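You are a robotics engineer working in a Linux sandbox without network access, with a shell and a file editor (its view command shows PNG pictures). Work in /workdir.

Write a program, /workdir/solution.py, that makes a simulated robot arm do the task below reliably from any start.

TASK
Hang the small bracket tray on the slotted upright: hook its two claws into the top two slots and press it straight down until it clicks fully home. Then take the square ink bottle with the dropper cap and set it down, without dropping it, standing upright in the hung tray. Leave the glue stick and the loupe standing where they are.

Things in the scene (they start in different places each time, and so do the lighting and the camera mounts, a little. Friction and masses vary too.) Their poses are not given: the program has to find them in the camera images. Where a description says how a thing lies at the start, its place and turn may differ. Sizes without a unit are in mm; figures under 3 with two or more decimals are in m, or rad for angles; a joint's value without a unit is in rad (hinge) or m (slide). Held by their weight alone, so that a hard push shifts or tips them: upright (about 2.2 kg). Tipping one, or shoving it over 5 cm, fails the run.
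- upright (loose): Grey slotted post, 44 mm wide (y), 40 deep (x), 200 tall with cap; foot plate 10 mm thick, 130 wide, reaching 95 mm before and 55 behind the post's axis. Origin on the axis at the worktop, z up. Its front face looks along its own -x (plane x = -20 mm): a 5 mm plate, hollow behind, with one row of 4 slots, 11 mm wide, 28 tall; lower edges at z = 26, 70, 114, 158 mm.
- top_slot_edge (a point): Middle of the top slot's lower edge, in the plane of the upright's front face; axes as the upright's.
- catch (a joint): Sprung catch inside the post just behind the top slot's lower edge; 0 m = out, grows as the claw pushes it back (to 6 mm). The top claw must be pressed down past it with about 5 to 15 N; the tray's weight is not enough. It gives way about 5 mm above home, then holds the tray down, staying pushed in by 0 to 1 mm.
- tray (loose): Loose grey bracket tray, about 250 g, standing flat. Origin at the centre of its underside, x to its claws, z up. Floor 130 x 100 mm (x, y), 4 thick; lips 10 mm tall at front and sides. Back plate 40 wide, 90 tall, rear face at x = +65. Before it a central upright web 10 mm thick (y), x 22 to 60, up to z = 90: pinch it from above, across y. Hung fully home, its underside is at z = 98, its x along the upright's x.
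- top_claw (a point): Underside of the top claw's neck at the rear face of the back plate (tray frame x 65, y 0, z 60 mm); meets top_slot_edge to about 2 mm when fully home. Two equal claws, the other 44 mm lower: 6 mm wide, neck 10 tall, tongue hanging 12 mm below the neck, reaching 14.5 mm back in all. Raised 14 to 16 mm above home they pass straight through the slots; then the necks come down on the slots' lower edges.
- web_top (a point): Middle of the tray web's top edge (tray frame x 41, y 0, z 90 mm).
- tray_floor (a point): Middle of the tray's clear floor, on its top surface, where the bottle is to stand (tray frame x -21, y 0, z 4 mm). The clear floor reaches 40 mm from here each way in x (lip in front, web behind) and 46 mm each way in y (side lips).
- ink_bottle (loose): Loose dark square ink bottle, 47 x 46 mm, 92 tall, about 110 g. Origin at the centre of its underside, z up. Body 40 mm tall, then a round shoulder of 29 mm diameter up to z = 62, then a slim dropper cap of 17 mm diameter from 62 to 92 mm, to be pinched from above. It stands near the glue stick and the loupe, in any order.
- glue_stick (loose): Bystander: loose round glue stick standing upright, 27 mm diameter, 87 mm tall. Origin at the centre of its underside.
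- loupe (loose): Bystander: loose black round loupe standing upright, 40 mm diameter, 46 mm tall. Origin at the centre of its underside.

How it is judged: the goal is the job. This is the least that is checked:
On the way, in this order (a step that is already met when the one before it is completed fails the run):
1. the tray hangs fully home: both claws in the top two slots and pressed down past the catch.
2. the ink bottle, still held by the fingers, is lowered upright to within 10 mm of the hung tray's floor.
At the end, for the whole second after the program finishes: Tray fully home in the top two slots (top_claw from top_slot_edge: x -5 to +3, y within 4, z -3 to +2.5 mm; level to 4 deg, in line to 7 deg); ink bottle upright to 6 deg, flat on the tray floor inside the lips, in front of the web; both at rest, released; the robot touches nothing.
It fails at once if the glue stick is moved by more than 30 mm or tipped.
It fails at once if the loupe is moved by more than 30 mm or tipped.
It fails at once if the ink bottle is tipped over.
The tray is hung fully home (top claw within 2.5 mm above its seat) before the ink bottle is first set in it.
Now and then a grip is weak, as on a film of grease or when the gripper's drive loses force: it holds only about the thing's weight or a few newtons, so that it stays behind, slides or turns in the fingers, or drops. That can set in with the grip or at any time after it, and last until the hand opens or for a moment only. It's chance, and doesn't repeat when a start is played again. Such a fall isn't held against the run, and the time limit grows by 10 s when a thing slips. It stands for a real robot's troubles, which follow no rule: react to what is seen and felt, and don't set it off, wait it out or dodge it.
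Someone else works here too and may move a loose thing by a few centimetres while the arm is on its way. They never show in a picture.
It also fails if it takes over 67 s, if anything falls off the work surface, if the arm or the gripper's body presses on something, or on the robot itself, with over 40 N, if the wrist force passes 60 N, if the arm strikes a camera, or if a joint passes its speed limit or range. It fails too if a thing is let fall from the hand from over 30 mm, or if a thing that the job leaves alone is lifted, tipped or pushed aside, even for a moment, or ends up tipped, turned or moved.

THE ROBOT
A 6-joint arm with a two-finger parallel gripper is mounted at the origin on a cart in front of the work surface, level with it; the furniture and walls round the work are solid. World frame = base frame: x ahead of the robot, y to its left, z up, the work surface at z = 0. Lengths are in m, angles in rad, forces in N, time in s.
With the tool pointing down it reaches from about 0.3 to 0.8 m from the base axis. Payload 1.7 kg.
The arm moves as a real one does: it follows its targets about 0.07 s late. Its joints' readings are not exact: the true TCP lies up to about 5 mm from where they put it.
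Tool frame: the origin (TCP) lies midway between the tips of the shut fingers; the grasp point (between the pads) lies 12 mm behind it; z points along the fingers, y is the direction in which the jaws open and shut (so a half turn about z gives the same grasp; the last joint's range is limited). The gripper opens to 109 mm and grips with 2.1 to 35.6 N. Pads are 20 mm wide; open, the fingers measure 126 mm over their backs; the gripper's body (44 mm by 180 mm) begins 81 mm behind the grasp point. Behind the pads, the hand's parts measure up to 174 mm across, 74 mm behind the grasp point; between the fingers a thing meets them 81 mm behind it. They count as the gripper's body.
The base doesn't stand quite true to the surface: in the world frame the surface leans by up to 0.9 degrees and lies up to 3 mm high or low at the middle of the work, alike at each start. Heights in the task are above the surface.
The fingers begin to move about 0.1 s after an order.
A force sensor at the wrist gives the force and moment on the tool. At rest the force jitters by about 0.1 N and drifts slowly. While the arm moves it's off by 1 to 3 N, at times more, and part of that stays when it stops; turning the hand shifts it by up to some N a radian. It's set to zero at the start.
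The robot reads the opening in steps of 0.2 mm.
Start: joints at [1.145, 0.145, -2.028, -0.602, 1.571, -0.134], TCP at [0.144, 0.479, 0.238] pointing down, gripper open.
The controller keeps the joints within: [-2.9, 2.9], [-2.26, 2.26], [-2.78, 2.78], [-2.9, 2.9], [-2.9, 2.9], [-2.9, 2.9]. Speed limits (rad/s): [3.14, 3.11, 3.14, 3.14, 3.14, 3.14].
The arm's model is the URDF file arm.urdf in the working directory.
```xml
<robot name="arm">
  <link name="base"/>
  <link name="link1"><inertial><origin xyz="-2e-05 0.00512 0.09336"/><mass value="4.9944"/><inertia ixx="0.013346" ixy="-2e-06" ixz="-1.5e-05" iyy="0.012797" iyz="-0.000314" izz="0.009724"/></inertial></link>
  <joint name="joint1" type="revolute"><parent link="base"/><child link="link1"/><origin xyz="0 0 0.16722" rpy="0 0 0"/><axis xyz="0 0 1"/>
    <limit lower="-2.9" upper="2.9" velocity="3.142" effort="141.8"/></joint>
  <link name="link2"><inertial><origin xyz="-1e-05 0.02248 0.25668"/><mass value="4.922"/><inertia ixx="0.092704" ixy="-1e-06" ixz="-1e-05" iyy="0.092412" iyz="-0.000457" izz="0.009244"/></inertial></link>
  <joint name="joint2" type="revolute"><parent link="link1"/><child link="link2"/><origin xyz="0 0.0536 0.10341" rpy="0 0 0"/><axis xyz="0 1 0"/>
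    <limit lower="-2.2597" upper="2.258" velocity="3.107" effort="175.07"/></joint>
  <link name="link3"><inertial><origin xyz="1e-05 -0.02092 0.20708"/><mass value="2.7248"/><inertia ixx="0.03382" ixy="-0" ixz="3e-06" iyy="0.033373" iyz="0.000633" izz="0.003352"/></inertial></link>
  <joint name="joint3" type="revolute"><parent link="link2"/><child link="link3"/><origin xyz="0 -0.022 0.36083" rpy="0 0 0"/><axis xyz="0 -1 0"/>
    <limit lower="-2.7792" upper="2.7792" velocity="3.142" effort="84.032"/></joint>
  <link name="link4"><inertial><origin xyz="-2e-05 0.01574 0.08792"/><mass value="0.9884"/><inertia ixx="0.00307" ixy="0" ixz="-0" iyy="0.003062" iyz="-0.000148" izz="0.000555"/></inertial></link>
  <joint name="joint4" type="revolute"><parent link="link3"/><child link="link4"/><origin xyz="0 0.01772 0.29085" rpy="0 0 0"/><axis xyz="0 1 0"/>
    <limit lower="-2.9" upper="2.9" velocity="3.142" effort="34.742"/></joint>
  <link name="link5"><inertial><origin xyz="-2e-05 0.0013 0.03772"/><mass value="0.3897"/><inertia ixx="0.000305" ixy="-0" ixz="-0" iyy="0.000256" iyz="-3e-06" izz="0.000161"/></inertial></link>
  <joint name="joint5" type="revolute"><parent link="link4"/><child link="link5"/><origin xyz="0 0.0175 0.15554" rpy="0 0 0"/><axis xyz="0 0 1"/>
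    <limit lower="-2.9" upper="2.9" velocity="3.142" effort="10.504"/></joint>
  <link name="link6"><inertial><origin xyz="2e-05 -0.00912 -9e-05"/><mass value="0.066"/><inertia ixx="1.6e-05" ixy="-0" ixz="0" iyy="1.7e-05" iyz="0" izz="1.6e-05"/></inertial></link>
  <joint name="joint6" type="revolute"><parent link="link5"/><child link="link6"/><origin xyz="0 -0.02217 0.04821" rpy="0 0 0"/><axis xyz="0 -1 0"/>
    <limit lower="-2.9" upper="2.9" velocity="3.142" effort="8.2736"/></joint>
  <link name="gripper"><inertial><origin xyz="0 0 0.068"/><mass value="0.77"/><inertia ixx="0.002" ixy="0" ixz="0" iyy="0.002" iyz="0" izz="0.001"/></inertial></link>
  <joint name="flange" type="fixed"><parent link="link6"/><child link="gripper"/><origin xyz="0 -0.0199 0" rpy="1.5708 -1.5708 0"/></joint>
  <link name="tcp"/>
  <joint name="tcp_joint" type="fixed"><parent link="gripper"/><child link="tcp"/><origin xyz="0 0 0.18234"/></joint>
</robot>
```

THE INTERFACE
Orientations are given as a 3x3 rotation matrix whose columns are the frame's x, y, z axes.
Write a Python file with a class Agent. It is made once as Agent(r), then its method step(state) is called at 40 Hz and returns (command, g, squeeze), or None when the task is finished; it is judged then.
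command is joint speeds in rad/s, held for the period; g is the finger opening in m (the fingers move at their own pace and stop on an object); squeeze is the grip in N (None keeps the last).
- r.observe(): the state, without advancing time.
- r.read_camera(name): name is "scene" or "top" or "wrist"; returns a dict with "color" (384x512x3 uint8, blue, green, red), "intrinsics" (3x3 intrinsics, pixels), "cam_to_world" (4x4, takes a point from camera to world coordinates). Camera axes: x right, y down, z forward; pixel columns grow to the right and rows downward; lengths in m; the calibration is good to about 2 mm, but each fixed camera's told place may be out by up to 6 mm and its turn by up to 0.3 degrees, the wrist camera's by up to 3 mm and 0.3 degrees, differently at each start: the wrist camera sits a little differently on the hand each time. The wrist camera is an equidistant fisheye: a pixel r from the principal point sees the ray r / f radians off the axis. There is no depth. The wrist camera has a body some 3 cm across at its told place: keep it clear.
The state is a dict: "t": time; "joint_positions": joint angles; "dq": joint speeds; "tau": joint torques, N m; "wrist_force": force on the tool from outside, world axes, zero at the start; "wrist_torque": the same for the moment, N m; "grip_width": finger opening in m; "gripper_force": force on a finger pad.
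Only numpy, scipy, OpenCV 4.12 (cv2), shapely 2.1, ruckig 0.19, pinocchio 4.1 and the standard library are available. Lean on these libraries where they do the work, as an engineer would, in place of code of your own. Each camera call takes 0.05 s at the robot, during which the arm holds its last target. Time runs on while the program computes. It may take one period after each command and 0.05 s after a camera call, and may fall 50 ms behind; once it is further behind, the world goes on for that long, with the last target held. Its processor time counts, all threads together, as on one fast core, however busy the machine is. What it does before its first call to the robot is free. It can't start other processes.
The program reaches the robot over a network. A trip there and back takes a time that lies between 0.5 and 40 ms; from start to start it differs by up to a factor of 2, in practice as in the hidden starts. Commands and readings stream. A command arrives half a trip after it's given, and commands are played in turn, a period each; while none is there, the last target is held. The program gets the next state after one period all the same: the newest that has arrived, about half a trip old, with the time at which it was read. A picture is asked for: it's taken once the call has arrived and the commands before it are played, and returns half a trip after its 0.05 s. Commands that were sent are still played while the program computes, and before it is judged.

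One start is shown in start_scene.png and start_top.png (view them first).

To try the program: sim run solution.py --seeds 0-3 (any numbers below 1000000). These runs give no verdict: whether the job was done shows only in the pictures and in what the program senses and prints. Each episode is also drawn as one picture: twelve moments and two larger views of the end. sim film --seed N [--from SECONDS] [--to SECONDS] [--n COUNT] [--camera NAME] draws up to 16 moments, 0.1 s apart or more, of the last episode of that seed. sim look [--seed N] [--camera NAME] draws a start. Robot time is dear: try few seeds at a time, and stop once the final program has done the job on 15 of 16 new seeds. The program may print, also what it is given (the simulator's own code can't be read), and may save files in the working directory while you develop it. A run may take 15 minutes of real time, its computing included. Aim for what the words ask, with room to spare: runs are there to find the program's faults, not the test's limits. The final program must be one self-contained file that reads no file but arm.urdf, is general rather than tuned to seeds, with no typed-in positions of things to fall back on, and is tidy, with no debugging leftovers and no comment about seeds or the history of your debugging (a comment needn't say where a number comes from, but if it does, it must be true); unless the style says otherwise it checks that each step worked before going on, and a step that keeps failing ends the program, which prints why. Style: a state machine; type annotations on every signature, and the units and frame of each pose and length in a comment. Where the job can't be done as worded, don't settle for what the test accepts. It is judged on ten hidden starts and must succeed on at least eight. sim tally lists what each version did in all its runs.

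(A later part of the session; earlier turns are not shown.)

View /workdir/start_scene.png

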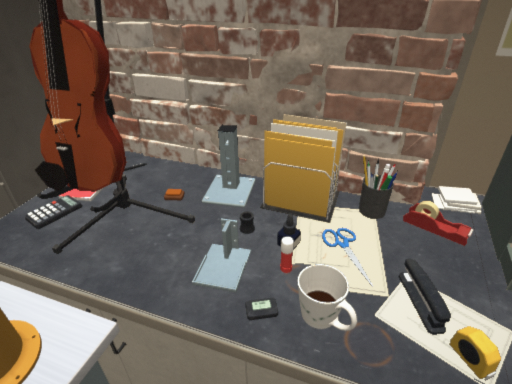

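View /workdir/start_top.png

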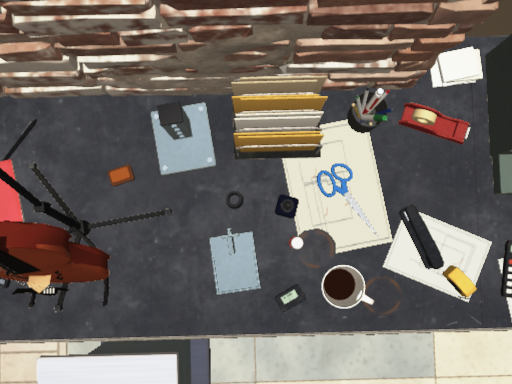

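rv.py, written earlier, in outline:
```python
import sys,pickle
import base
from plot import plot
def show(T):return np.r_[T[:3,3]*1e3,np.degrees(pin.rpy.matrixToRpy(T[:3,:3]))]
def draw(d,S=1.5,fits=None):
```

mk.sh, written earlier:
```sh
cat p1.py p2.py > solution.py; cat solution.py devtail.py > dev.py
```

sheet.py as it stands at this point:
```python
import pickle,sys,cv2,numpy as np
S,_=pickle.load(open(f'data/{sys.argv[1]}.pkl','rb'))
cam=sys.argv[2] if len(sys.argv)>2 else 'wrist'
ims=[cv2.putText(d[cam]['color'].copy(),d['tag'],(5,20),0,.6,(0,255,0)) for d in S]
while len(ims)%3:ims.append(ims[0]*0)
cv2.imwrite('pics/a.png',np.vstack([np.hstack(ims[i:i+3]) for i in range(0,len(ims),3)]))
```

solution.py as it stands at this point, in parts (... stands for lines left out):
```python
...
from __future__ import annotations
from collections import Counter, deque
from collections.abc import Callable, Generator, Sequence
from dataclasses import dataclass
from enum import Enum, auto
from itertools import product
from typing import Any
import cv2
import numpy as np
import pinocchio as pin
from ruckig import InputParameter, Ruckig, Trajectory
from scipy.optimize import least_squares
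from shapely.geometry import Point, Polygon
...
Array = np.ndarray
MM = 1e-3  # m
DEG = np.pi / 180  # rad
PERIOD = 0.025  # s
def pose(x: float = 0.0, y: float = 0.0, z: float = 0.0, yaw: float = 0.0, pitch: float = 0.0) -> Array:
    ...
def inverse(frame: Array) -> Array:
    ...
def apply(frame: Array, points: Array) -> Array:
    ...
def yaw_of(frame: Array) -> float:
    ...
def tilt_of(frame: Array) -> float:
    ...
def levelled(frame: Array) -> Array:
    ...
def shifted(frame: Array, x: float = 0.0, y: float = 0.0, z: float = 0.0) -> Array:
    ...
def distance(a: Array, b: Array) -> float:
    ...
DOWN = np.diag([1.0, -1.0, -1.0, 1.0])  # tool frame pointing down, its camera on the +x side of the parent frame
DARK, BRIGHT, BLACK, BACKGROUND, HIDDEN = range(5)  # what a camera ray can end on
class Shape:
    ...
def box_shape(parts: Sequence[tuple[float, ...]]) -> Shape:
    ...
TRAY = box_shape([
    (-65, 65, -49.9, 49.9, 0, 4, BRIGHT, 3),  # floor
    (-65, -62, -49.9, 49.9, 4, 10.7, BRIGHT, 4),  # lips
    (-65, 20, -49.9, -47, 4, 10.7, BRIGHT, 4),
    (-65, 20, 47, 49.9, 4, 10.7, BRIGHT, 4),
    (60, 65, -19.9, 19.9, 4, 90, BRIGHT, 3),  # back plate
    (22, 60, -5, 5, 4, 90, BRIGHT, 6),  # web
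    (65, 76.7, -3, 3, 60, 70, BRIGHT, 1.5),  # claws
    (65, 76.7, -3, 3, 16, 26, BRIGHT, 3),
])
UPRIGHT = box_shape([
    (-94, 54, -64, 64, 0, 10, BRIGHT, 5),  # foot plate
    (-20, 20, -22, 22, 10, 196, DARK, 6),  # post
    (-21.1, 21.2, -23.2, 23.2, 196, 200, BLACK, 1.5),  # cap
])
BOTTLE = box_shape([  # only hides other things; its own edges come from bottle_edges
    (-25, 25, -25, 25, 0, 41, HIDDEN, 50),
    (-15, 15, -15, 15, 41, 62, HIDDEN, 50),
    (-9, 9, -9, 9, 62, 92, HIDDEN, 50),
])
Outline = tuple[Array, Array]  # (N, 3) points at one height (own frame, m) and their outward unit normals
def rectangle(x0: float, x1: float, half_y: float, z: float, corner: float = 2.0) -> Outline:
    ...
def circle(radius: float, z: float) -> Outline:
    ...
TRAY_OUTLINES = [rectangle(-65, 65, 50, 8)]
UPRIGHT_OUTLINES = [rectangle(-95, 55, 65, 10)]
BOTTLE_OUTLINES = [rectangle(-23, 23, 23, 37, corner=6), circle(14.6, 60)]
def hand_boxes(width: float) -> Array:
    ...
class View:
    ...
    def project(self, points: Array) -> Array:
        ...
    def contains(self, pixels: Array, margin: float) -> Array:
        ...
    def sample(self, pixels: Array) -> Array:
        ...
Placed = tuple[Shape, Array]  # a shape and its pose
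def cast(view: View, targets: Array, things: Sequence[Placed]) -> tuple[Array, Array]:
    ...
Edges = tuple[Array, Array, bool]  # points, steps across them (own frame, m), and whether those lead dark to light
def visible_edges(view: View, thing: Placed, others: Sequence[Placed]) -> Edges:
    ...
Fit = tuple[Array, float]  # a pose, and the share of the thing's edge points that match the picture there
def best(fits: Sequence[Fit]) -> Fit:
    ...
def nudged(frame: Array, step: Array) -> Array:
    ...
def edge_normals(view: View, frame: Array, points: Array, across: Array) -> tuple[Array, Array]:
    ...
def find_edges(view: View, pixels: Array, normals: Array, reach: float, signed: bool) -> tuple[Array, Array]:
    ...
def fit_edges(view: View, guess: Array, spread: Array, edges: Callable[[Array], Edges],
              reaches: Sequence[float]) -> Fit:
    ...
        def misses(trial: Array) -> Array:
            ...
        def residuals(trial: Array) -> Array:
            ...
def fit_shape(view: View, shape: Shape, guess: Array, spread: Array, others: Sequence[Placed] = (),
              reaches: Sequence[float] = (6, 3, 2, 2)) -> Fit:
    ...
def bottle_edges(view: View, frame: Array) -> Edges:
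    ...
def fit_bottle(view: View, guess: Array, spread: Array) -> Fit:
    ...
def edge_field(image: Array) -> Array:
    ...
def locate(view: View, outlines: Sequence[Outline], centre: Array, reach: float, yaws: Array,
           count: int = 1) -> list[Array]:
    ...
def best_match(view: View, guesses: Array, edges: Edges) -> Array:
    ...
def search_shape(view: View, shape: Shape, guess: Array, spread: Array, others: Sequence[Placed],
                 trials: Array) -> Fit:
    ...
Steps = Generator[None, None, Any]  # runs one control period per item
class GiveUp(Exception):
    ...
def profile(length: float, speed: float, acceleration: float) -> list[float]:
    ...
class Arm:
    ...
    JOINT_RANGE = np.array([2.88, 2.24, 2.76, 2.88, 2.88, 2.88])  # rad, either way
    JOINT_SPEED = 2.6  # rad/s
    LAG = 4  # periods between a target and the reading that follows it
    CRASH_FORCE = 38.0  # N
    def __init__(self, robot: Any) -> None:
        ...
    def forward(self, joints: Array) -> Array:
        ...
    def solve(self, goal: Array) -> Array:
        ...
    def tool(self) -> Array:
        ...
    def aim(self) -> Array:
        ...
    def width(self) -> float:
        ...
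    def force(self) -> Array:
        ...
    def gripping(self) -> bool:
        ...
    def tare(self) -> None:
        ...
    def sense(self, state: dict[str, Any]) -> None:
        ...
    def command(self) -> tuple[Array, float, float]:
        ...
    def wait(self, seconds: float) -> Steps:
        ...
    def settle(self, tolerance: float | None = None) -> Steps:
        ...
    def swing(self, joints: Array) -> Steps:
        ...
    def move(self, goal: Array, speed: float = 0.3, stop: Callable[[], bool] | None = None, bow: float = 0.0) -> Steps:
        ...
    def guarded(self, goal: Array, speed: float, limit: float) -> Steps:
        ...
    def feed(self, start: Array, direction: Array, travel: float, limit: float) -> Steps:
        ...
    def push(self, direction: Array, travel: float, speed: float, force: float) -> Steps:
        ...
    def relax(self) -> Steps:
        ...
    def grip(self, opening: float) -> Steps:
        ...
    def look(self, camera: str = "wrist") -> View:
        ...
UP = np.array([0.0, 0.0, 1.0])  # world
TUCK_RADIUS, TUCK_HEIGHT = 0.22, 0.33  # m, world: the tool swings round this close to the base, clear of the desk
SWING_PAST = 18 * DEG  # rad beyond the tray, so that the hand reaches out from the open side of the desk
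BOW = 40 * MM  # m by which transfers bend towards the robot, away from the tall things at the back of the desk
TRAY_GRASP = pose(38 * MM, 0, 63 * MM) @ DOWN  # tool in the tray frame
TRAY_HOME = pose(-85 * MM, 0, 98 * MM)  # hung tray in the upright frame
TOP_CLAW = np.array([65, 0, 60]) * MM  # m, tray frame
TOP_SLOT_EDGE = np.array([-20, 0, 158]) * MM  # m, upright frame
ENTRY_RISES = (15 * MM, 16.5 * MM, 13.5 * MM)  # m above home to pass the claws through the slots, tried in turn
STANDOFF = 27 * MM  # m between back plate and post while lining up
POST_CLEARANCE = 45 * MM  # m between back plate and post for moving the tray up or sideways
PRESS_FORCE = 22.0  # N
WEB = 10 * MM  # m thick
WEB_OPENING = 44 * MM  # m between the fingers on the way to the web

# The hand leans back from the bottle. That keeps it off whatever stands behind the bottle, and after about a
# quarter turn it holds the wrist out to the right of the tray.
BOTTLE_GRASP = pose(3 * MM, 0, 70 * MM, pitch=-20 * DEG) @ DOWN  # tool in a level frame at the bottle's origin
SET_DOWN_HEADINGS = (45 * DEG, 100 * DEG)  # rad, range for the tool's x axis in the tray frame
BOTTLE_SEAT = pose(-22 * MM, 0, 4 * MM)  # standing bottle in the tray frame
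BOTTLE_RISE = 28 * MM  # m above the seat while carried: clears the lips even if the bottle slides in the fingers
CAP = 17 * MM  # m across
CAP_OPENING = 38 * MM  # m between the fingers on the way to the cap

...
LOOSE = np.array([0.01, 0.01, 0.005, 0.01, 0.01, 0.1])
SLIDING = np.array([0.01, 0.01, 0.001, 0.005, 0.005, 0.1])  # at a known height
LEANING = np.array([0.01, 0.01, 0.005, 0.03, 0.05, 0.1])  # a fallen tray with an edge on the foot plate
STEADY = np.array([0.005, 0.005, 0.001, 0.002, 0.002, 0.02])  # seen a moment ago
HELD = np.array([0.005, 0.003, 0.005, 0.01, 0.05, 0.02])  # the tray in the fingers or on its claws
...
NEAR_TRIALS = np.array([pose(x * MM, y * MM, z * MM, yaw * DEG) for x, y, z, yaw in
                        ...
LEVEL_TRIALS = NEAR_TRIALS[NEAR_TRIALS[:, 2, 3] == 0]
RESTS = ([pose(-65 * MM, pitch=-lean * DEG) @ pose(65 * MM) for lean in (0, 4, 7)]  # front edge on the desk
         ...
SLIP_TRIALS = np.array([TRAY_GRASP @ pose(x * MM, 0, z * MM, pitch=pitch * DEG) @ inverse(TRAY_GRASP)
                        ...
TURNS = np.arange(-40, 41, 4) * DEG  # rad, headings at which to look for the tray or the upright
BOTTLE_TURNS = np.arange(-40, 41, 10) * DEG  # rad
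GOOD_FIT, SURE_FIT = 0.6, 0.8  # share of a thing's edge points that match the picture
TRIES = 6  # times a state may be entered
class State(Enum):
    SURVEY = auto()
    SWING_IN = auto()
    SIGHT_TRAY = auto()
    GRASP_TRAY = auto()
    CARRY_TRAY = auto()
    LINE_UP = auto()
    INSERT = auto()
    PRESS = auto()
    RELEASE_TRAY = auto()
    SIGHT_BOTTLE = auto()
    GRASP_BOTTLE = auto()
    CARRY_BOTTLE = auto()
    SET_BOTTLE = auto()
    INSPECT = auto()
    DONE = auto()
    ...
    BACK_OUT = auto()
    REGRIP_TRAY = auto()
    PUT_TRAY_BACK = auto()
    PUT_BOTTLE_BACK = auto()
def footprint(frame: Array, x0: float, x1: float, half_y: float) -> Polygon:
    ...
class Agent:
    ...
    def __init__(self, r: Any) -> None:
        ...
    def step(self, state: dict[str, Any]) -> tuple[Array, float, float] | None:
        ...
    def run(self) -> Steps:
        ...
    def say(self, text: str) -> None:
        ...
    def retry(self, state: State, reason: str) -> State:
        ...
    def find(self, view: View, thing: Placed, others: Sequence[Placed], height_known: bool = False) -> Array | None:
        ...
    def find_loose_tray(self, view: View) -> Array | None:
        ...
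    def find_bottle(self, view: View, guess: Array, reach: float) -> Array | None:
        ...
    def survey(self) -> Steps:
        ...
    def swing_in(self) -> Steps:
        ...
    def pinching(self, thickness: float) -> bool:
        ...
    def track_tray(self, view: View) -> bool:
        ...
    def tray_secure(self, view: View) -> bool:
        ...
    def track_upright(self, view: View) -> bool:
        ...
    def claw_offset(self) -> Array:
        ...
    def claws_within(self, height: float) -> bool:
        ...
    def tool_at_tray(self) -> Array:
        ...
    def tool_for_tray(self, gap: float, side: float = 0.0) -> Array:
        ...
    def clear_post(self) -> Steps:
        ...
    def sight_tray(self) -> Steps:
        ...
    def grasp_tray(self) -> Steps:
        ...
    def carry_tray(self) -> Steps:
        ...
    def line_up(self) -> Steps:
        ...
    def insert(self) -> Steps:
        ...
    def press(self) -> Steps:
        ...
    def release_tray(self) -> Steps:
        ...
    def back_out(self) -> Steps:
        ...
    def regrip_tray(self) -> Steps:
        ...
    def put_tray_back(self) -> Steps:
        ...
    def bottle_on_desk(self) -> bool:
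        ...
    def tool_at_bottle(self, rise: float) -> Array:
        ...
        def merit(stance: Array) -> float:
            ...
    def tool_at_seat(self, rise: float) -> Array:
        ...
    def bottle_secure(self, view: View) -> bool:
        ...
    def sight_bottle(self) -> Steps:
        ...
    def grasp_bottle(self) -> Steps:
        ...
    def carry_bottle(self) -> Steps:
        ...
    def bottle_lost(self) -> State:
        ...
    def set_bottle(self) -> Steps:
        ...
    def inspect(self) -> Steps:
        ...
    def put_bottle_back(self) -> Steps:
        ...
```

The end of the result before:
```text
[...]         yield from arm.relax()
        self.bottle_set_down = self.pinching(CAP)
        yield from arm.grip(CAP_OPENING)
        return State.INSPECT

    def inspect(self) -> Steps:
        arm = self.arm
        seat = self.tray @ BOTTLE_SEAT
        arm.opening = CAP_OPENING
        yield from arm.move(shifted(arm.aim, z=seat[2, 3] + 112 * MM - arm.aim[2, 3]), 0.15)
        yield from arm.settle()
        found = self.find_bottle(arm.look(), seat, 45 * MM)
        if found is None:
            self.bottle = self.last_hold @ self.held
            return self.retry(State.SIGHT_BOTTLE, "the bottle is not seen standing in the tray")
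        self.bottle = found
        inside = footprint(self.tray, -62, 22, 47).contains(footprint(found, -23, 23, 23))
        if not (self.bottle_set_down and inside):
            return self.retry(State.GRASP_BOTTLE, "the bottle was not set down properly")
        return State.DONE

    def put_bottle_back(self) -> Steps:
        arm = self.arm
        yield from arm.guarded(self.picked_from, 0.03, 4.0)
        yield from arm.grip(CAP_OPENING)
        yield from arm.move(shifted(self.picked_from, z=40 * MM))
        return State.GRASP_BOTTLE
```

```bash
cd /workdir; ls inject displace verbose 2>/dev/null; sim run solution.py --seeds 100-107 2>&1 | grep -v -e printed
```

```text
seed 100: ran (27.46 s, 0.27 s of it while the program computed)
  peaks (forces smoothed over 0.04 s; joint_speed as a share of its limit): {'wrist_N': 24.26, 'joint_speed': 0.6}
     26.1 s  done: top claw seen [-1.8  0.7 -2. ] mm from the slot's edge, bottle [ 1.  -0.  -0.6] mm from its seat
seed 101: ran (26.65 s, 0.18 s of it while the program computed)
  peaks (forces smoothed over 0.04 s; joint_speed as a share of its limit): {'wrist_N': 24.7, 'joint_speed': 0.6}
     22.6 s  the bottle is slipping in the fingers
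     25.3 s  done: top claw seen [-2.1  0.4 -0.7] mm from the slot's edge, bottle [-0.2 -0.4 -0.9] mm from its seat
seed 102: ran (27.27 s, 0.36 s of it while the program computed)
  peaks (forces smoothed over 0.04 s; joint_speed as a share of its limit): {'wrist_N': 23.48, 'joint_speed': 0.6}; upsets: ['tray was moved 26 mm at 4.2 s']
     25.9 s  done: top claw seen [-2.1  0.5 -2. ] mm from the slot's edge, bottle [-7.1  5.9  0.3] mm from its seat
seed 103: ran (27.22 s, 0.57 s of it while the program computed)
  peaks (forces smoothed over 0.04 s; joint_speed as a share of its limit): {'wrist_N': 23.39, 'joint_speed': 0.6}; upsets: ['tray was moved 18 mm at 4.1 s']
     25.9 s  done: top claw seen [-1.9  0.2 -2.1] mm from the slot's edge, bottle [ 0.9 -0.8 -0.6] mm from its seat
seed 104: ran (27.23 s, 0.19 s of it while the program computed)
  peaks (forces smoothed over 0.04 s; joint_speed as a share of its limit): {'wrist_N': 25.15, 'joint_speed': 0.6}
     25.9 s  done: top claw seen [-1.9  0.4 -2.7] mm from the slot's edge, bottle [ 1.1  0.2 -0.2] mm from its seat
seed 105: ran (32.76 s, 0.4 s of it while the program computed)
  peaks (forces smoothed over 0.04 s; joint_speed as a share of its limit): {'wrist_N': 23.81, 'joint_speed': 0.6}; upsets: ['tray was moved 29 mm at 4.4 s']
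      8.2 s  the tray did not come up square with the hand; going to PUT_TRAY_BACK
     31.4 s  done: top claw seen [-2.   0.5 -0.6] mm from the slot's edge, bottle [ 0.5 -0.4 -0.4] mm from its seat
seed 106: ran (26.63 s, 0.22 s of it while the program computed)
  peaks (forces smoothed over 0.04 s; joint_speed as a share of its limit): {'wrist_N': 22.7, 'joint_speed': 0.6}
     25.3 s  done: top claw seen [-2.1  0.3 -1.6] mm from the slot's edge, bottle [ 0.8 -0.4  0. ] mm from its seat
seed 107: ran (28.27 s, 0.2 s of it while the program computed)
  peaks (forces smoothed over 0.04 s; joint_speed as a share of its limit): {'wrist_N': 25.24, 'joint_speed': 0.6}
     26.9 s  done: top claw seen [-1.9  0.6 -0.4] mm from the slot's edge, bottle [ 0.8 -0.5 -0.4] mm from its seat
seed 100 drawn, picture: /workdir/pics/film_59_100.png
seed 101 drawn, picture: /workdir/pics/film_59_101.png
seed 102 drawn, picture: /workdir/pics/film_59_102.png
seed 103 drawn, picture: /workdir/pics/film_59_103.png
seed 104 drawn, picture: /workdir/pics/film_59_104.png
seed 105 drawn, picture: /workdir/pics/film_59_105.png
seed 106 drawn, picture: /workdir/pics/film_59_106.png
seed 107 drawn, picture: /workdir/pics/film_59_107.png
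8 run
```

```bash
cd /workdir; sim film --seed 102 --from 22.5 --to 25.9 --n 16 --camera wrist
```

```text
picture: /workdir/pics/part_0_102.png
```

View /workdir/pics/part_0_102.png

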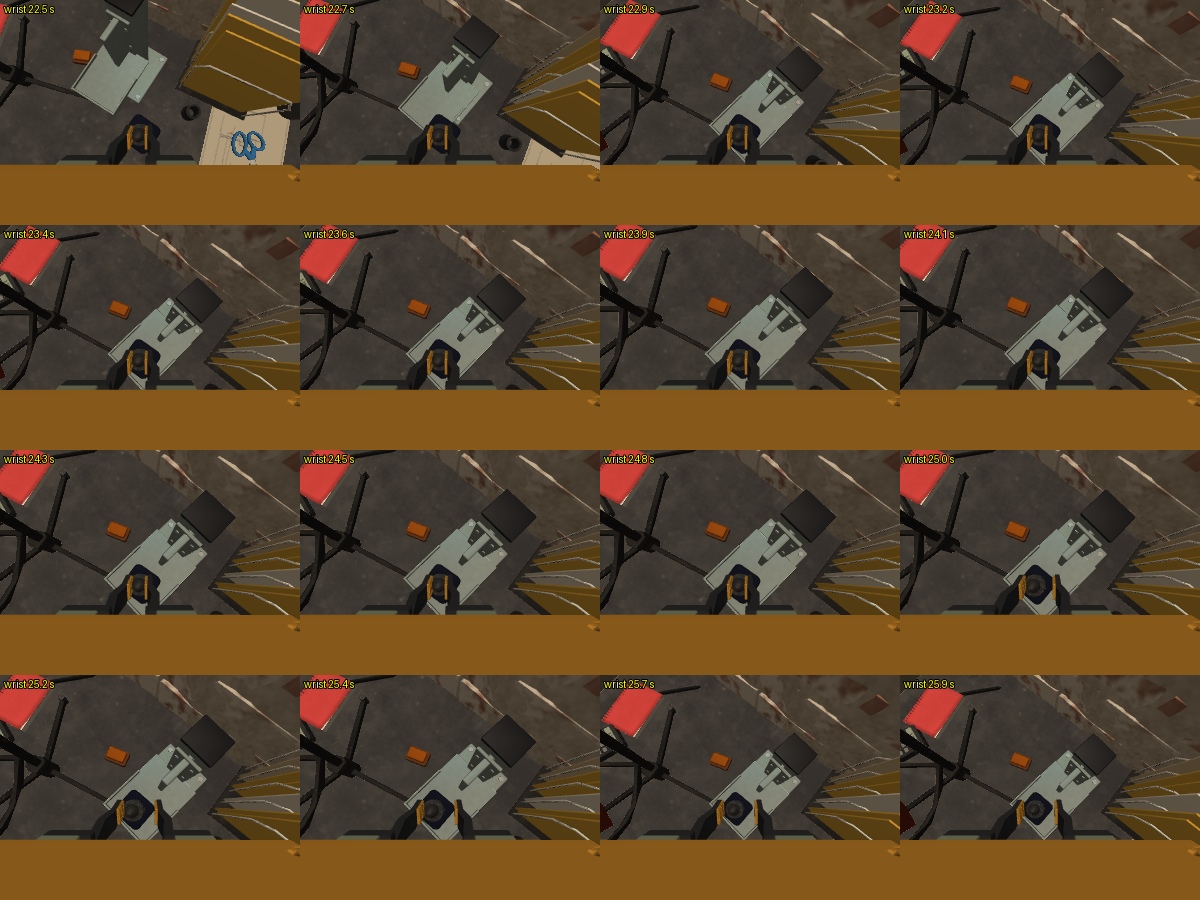

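```bash
cd /workdir; touch verbose; sim run dev.py --seeds 102 > out.txt 2>&1; rm verbose; grep -e BOTTLE -e 'bottle' -e ' id' -e release out.txt; python3 rv.py $(grep ' id' out.txt | awk '{print $2}') 18 27
```

View /workdir/pics/b.png

```text
           survey 0.1 BOTTLE [ 469.82 -480.56   -0.09   -0.09   -0.04  -36.08] 1.0
    id 82602
           release_tray 16.0 UPRIGHT [ 609.24 -181.6    -9.66   -0.19    0.29   -6.58] 0.99 
           release_tray 16.0 TRAY [ 524.4  -171.78   85.28   -0.63   -0.84   -6.35] 1.0 [ -21.62   -0.92 -108.93   -0.31   -1.03    0.13]
      16.0 release_tray claw [-2.07  0.43 -2.23] [-0.44 -1.13  0.23] F [ 0.02 -0.1   2.63]
           sight_bottle 17.7 BOTTLE [ 461.34 -486.28  -10.51   -0.09    0.05  -36.01] 0.96
      17.7 sight_bottle
           grasp_bottle 18.7 BOTTLE [ 460.92 -485.73  -10.42   -0.16   -0.09  -35.84] 0.99
           grasp_bottle 19.8 BOTTLE [ 460.93 -485.51   -9.56   -0.28   -0.18  -36.31] 0.96
           grasp_bottle 20.2 BOTTLE [ 462.14 -487.29   -9.03   -0.28   -0.21  -35.52] 0.95
           grasp_bottle 20.7 BOTTLE [ 462.8  -487.92    6.7     0.03   -0.36  -35.56] 0.97
        bottle shift [0.24 0.07 0.95] 0.97
      20.7 grasp_bottle
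      23.2 carry_bottle
           set_bottle 23.2 BOTTLE [ 501.94 -168.2   118.33   -0.69   -0.78    3.61] 1.0
        bottle shift [0.04 0.33 0.97] 1.0
           set_bottle 23.2 TRAY [ 526.52 -170.68   86.09   -0.49   -0.98   -6.49] 0.92 [ -20.92  -16.6  -100.44  -14.43   13.95  -47.52]
      25.2 set_bottle
           inspect 25.9 BOTTLE [ 496.26 -162.73   89.06   -0.08   -0.21   -1.64] 0.9
      bottle in tray [-28.91   5.84   4.27   0.62   0.57   4.72] side 0.0
     25.9 s  done: top claw seen [-2.1  0.4 -2.2] mm from the slot's edge, bottle [-6.9  5.8  0.3] mm from its seat
```

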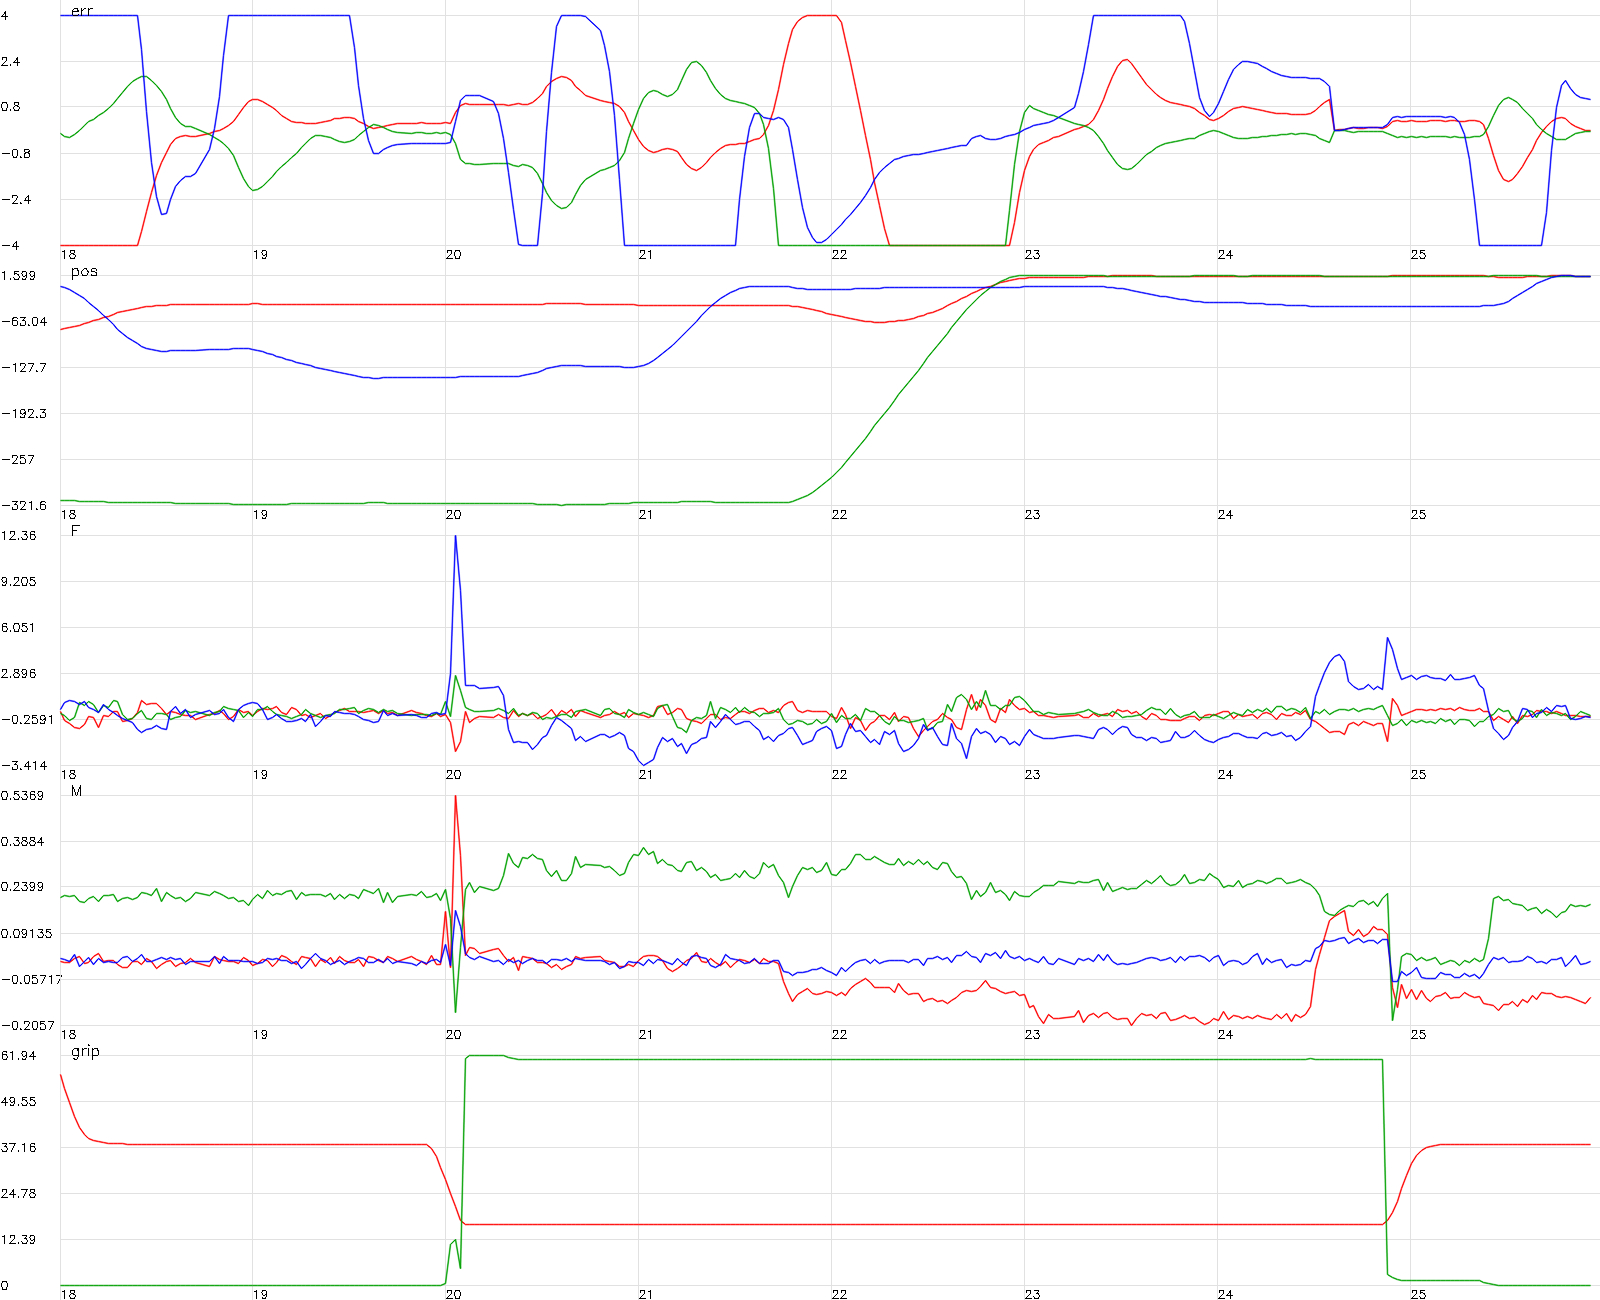

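```bash
cd /workdir; python3 - <<'E'
from rv import *
import glob
for f in sorted(glob.glob('data/r*.pkl')):
    R=pickle.load(open(f,'rb'));L=[l for l in R['log'] if l[3]=='grasp_bottle']
    C=[l[0] for l in L if .0185<l[0]['grip_width']<.034]
    if not C:continue
    B=[d['fits'][0][1][2,3] for d in R['views'] if d['tag'].startswith('grasp_bottle')]
    print(f[6:11],'max Fz %.1f pad %.1f'%(max(s['wrist_force'][2] for s in C),max(s['gripper_force'] for s in C)),'tcp z %.1f'%(base.fk(C[0]['joint_positions'])[2,3]*1e3),'bottle z %.1f'%(B[0]*1e3))
E
```

```text
13991 max Fz 0.3 pad 0.0 tcp z 66.3 bottle z -4.9
19704 max Fz -0.1 pad 0.0 tcp z 66.0 bottle z -5.3
20811 max Fz -0.0 pad 0.0 tcp z 64.4 bottle z -6.9
21587 max Fz 0.3 pad 0.0 tcp z 61.6 bottle z -8.6
30812 max Fz 0.8 pad 0.0 tcp z 63.7 bottle z -5.6
32910 max Fz 0.1 pad 0.0 tcp z 62.8 bottle z -8.6
39959 max Fz 0.5 pad 0.0 tcp z 66.9 bottle z -4.6
47875 max Fz 0.6 pad 0.0 tcp z 63.3 bottle z -6.2
52568 max Fz 0.0 pad 0.0 tcp z 62.5 bottle z -6.9
63142 max Fz -0.2 pad 0.0 tcp z 62.2 bottle z -9.6
65434 max Fz 0.1 pad 0.0 tcp z 62.1 bottle z -7.5
73823 max Fz 3.3 pad 3.6 tcp z 59.7 bottle z -10.6
76802 max Fz -0.1 pad 0.0 tcp z 62.8 bottle z -6.7
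82566 max Fz 0.1 pad 0.0 tcp z 65.2 bottle z -6.1
82602 max Fz 12.4 pad 12.3 tcp z 59.1 bottle z -10.4
83560 max Fz -0.4 pad 0.0 tcp z 65.1 bottle z -6.2
84699 max Fz 0.0 pad 0.0 tcp z 67.4 bottle z -4.0
85965 max Fz 8.8 pad 12.8 tcp z 59.4 bottle z -10.0
96789 max Fz -0.1 pad 0.0 tcp z 65.7 bottle z -6.7
```

```bash
cd /workdir; sed -i 's/pose(3 \* MM, 0, 70 \* MM, pitch/pose(3 * MM, 0, 74.5 * MM, pitch/' p2.py; sh mk.sh; awk 'length>120' solution.py; sim run dev.py --seeds 102 | grep -e done -e stopped; python3 - <<'E'
import pickle
R=pickle.load(open('data/r82602.pkl','rb'));C=[l[0] for l in R['log'] if l[3]=='grasp_bottle' and .0185<l[0]['grip_width']<.034];print(max(s['wrist_force'][2] for s in C),max(s['gripper_force'] for s in C))
E
sim run solution.py --seeds 200-207 2>&1 | grep -v -e printed -e drawn
```

```text
     25.9 s  done: top claw seen [-2.1  0.5 -1.9] mm from the slot's edge, bottle [0.7 0.1 0.1] mm from its seat
0.1392450211228604 0.0
seed 200: ran (27.66 s, 0.2 s of it while the program computed)
  peaks (forces smoothed over 0.04 s; joint_speed as a share of its limit): {'wrist_N': 24.58, 'joint_speed': 0.6}
     26.3 s  done: top claw seen [-1.9  0.5 -1. ] mm from the slot's edge, bottle [ 0.6 -0.2 -0.5] mm from its seat
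seed 201: ran (33.23 s, 0.22 s of it while the program computed)
  peaks (forces smoothed over 0.04 s; joint_speed as a share of its limit): {'wrist_N': 23.99, 'joint_speed': 0.6}
      8.1 s  the tray did not come up square with the hand; going to PUT_TRAY_BACK
     31.9 s  done: top claw seen [-1.7  0.  -1.8] mm from the slot's edge, bottle [ 0.9 -0.1 -0.4] mm from its seat
seed 202: ran (26.2 s, 0.18 s of it while the program computed)
  peaks (forces smoothed over 0.04 s; joint_speed as a share of its limit): {'wrist_N': 28.21, 'joint_speed': 0.6}
     24.9 s  done: top claw seen [-1.8  0.7 -1.1] mm from the slot's edge, bottle [ 0.6 -0.4 -0.8] mm from its seat
seed 203: ran (34.39 s, 0.2 s of it while the program computed)
  peaks (forces smoothed over 0.04 s; joint_speed as a share of its limit): {'wrist_N': 23.92, 'joint_speed': 0.6}; upsets: ['tray was moved 23 mm at 4.4 s']
      8.9 s  the tray slipped on the way; going to PUT_TRAY_BACK
     33.0 s  done: top claw seen [-1.9  0.6 -1.4] mm from the slot's edge, bottle [ 0.8  0.3 -0.2] mm from its seat
seed 204: ran (26.59 s, 0.18 s of it while the program computed)
  peaks (forces smoothed over 0.04 s; joint_speed as a share of its limit): {'wrist_N': 24.35, 'joint_speed': 0.6}
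     25.2 s  done: top claw seen [-2.   0.8 -0.9] mm from the slot's edge, bottle [ 0.8 -0.1 -0.6] mm from its seat
seed 205: ran (30.87 s, 0.38 s of it while the program computed)
  peaks (forces smoothed over 0.04 s; joint_speed as a share of its limit): {'wrist_N': 24.61, 'joint_speed': 0.6}; upsets: ['tray was moved 21 mm at 4.2 s']
     20.4 s  the bottle did not come up with the hand; going to PUT_BOTTLE_BACK
     29.5 s  done: top claw seen [-2.   0.4 -1.4] mm from the slot's edge, bottle [ 0.7  0.4 -0.1] mm from its seat
seed 206: ran (27.23 s, 0.37 s of it while the program computed)
  peaks (forces smoothed over 0.04 s; joint_speed as a share of its limit): {'wrist_N': 25.78, 'joint_speed': 0.6}; upsets: ['tray was moved 22 mm at 4.3 s']
     25.9 s  done: top claw seen [-1.9  0.4 -0.9] mm from the slot's edge, bottle [ 1.  -0.2 -0.4] mm from its seat
seed 207: ran (27.24 s, 0.38 s of it while the program computed)
  peaks (forces smoothed over 0.04 s; joint_speed as a share of its limit): {'wrist_N': 23.41, 'joint_speed': 0.6}; upsets: ['tray was moved 16 mm at 4.1 s']
     25.9 s  done: top claw seen [-1.8  0.1 -1.3] mm from the slot's edge, bottle [ 1.1 -0.3 -0.2] mm from its seat
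8 run
```

```bash
cd /workdir; sim run solution.py --seeds 208-215 2>&1 | grep -v -e printed -e drawn; python3 - <<'E'
import cv2,glob,numpy as np
T=[];W=[]
for s in range(200,216):
    im=cv2.imread(glob.glob(f'pics/film_*_{s}.png')[0]);T.append(cv2.putText(np.hstack([cv2.resize(im[500:610,1000:1130],(260,220),interpolation=cv2.INTER_CUBIC),cv2.resize(im[770:1030,160:460],(254,220))]),str(s),(5,20),0,.6,(0,255,255),2))
cv2.imwrite('pics/a.png',(255*(np.vstack([np.hstack(T[i:i+4]) for i in range(0,16,4)])/255)**.75).astype('u1'))
E
sim tally | tail -20
```

View /workdir/pics/a.png

```text
seed 208: ran (26.71 s, 0.39 s of it while the program computed)
  peaks (forces smoothed over 0.04 s; joint_speed as a share of its limit): {'wrist_N': 23.79, 'joint_speed': 0.6}
     25.4 s  done: top claw seen [-2.   0.5 -1.6] mm from the slot's edge, bottle [ 0.7 -0.3 -0.4] mm from its seat
seed 209: ran (27.17 s, 0.21 s of it while the program computed)
  peaks (forces smoothed over 0.04 s; joint_speed as a share of its limit): {'wrist_N': 25.79, 'joint_speed': 0.6}
     25.8 s  done: top claw seen [-1.9  0.6 -1. ] mm from the slot's edge, bottle [ 0.8 -0.  -0.9] mm from its seat
seed 210: ran (27.3 s, 0.42 s of it while the program computed)
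  peaks (forces smoothed over 0.04 s; joint_speed as a share of its limit): {'wrist_N': 23.03, 'joint_speed': 0.6}; upsets: ['tray was moved 23 mm at 4.3 s']
     25.9 s  done: top claw seen [-2.1  0.4 -2.1] mm from the slot's edge, bottle [ 0.5 -0.2 -0.8] mm from its seat
seed 211: ran (27.54 s, 0.38 s of it while the program computed)
  peaks (forces smoothed over 0.04 s; joint_speed as a share of its limit): {'wrist_N': 27.15, 'joint_speed': 0.6}; upsets: ['tray was moved 22 mm at 4.4 s']
     26.2 s  done: top claw seen [-1.7  0.1 -0.9] mm from the slot's edge, bottle [ 1.  -0.2 -0.5] mm from its seat
seed 212: ran (27.46 s, 0.19 s of it while the program computed)
  peaks (forces smoothed over 0.04 s; joint_speed as a share of its limit): {'wrist_N': 23.71, 'joint_speed': 0.6}
     26.1 s  done: top claw seen [-2.1  0.2 -2.6] mm from the slot's edge, bottle [ 0.9 -0.4 -0.8] mm from its seat
seed 213: ran (26.43 s, 0.2 s of it while the program computed)
  peaks (forces smoothed over 0.04 s; joint_speed as a share of its limit): {'wrist_N': 24.86, 'joint_speed': 0.6}
     25.1 s  done: top claw seen [-1.9  0.2 -1. ] mm from the slot's edge, bottle [ 0.6 -0.4 -0.4] mm from its seat
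seed 214: ran (27.21 s, 0.39 s of it while the program computed)
  peaks (forces smoothed over 0.04 s; joint_speed as a share of its limit): {'wrist_N': 22.53, 'joint_speed': 0.6}; upsets: ['tray was moved 24 mm at 4.4 s']
     25.9 s  done: top claw seen [-1.8  0.2 -0.9] mm from the slot's edge, bottle [ 0.1 -0.4 -0.9] mm from its seat
seed 215: ran (27.93 s, 0.38 s of it while the program computed)
  peaks (forces smoothed over 0.04 s; joint_speed as a share of its limit): {'wrist_N': 23.84, 'joint_speed': 0.6}; upsets: ['tray was moved 25 mm at 4.2 s']
     26.6 s  done: top claw seen [-1.9  0.4 -1.9] mm from the slot's edge, bottle [ 0.6 -0.6 -0.5] mm from its seat
8 run
versions 1-2: 17 runs
version 3, survey.py: 1 runs, on seeds 0; peak wrist force 4 N, highest fall 0 mm, largest shift of a thing to be left alone 0 mm
version 4, dev.py: 1 runs, on seeds 0; peak wrist force 26 N, highest fall 0 mm, largest shift of a thing to be left alone 0 mm
version 5, dev.py: 3 runs, on seeds 1-3; peak wrist force 27 N, highest fall 0 mm, largest shift of a thing to be left alone 0 mm
version 6, dev.py: 8 runs, on seeds 4-11; peak wrist force 29 N, highest fall 0 mm, largest shift of a thing to be left alone 0 mm
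version 7, dev.py: 12 runs, on seeds 6-8,11-17; peak wrist force 28 N, highest fall 86 mm, largest shift of a thing to be left alone 0 mm
version 8, dev.py: 4 runs, on seeds 10,15-17; peak wrist force 25 N, highest fall 66 mm, largest shift of a thing to be left alone 0 mm
version 9, dev.py: 3 runs, on seeds 6,9-10; peak wrist force 24 N, highest fall 66 mm, largest shift of a thing to be left alone 0 mm
version 10, dev.py: 2 runs, on seeds 9-10; peak wrist force 26 N, highest fall 72 mm, largest shift of a thing to be left alone 0 mm
version 11, solution.py: 8 runs, on seeds 100-107; peak wrist force 25 N, highest fall 0 mm, largest shift of a thing to be left alone 0 mm
version 12, dev.py: 1 runs, on seeds 102; peak wrist force 23 N, highest fall 0 mm, largest shift of a thing to be left alone 0 mm
version 13, dev.py: 1 runs, on seeds 102; peak wrist force 23 N, highest fall 0 mm, largest shift of a thing to be left alone 0 mm
version 14, solution.py as it stands: 16 runs, on seeds 200-215; peak wrist force 28 N, highest fall 0 mm, largest shift of a thing to be left alone 0 mm
```

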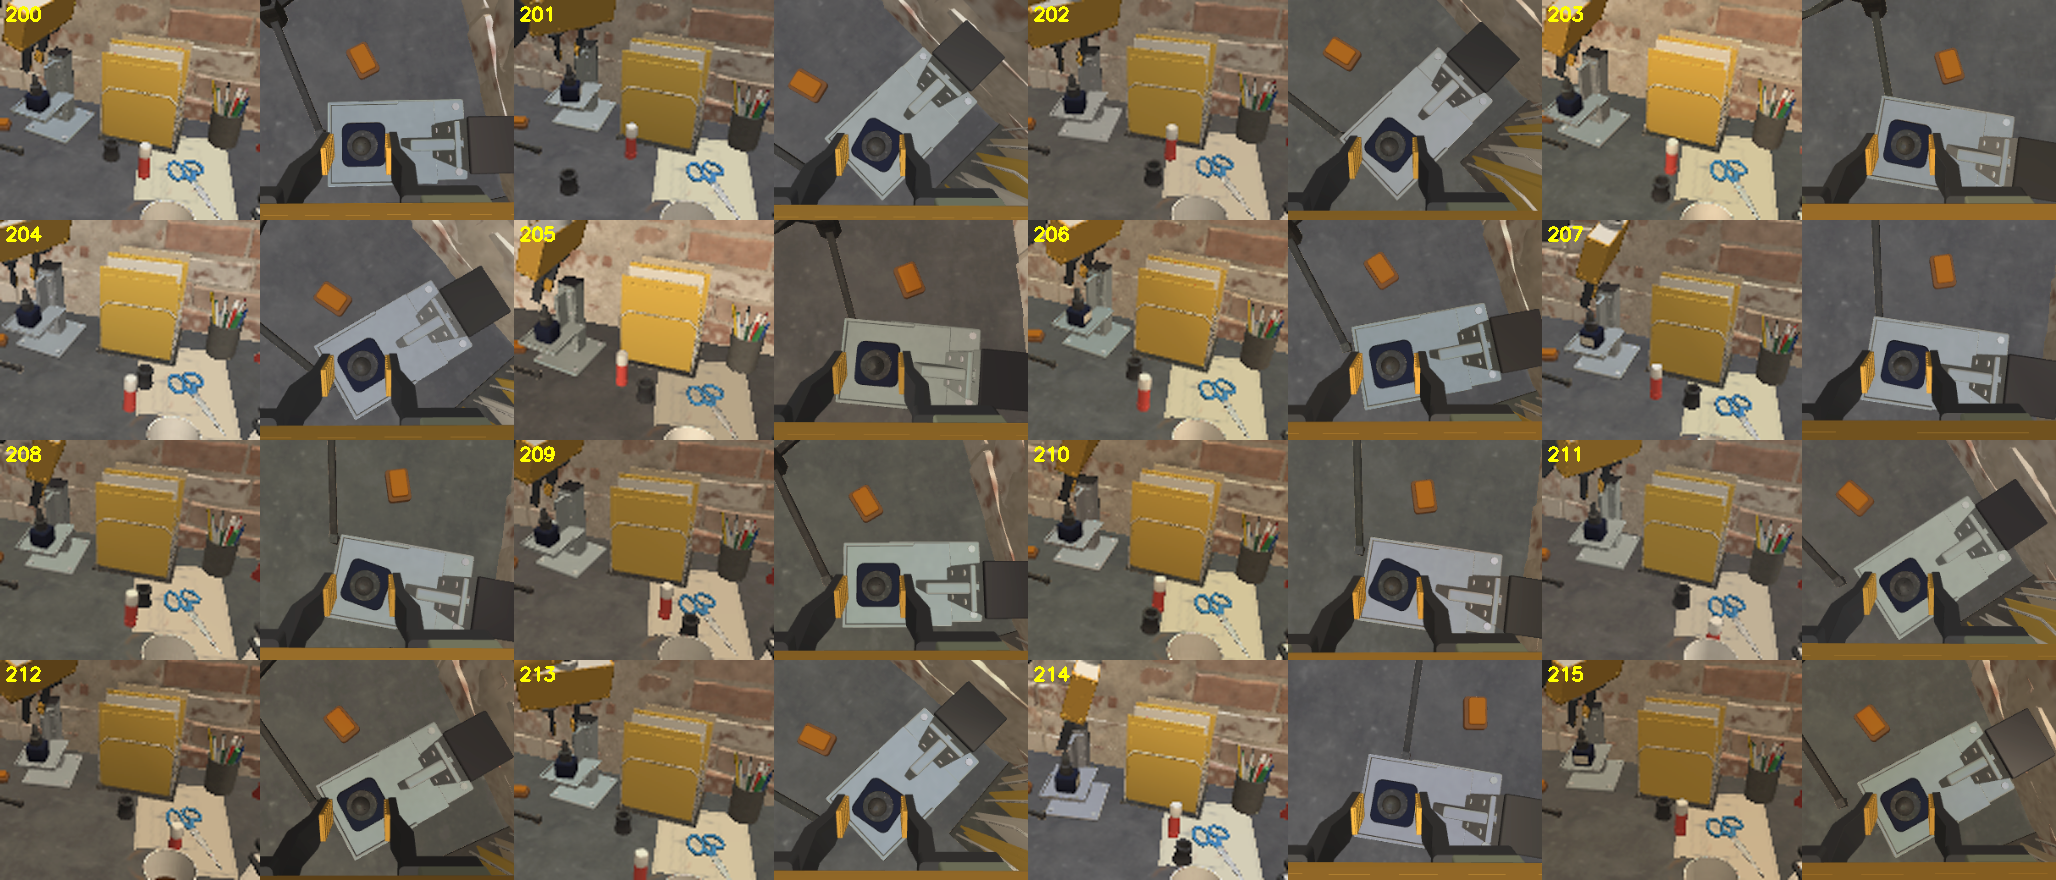

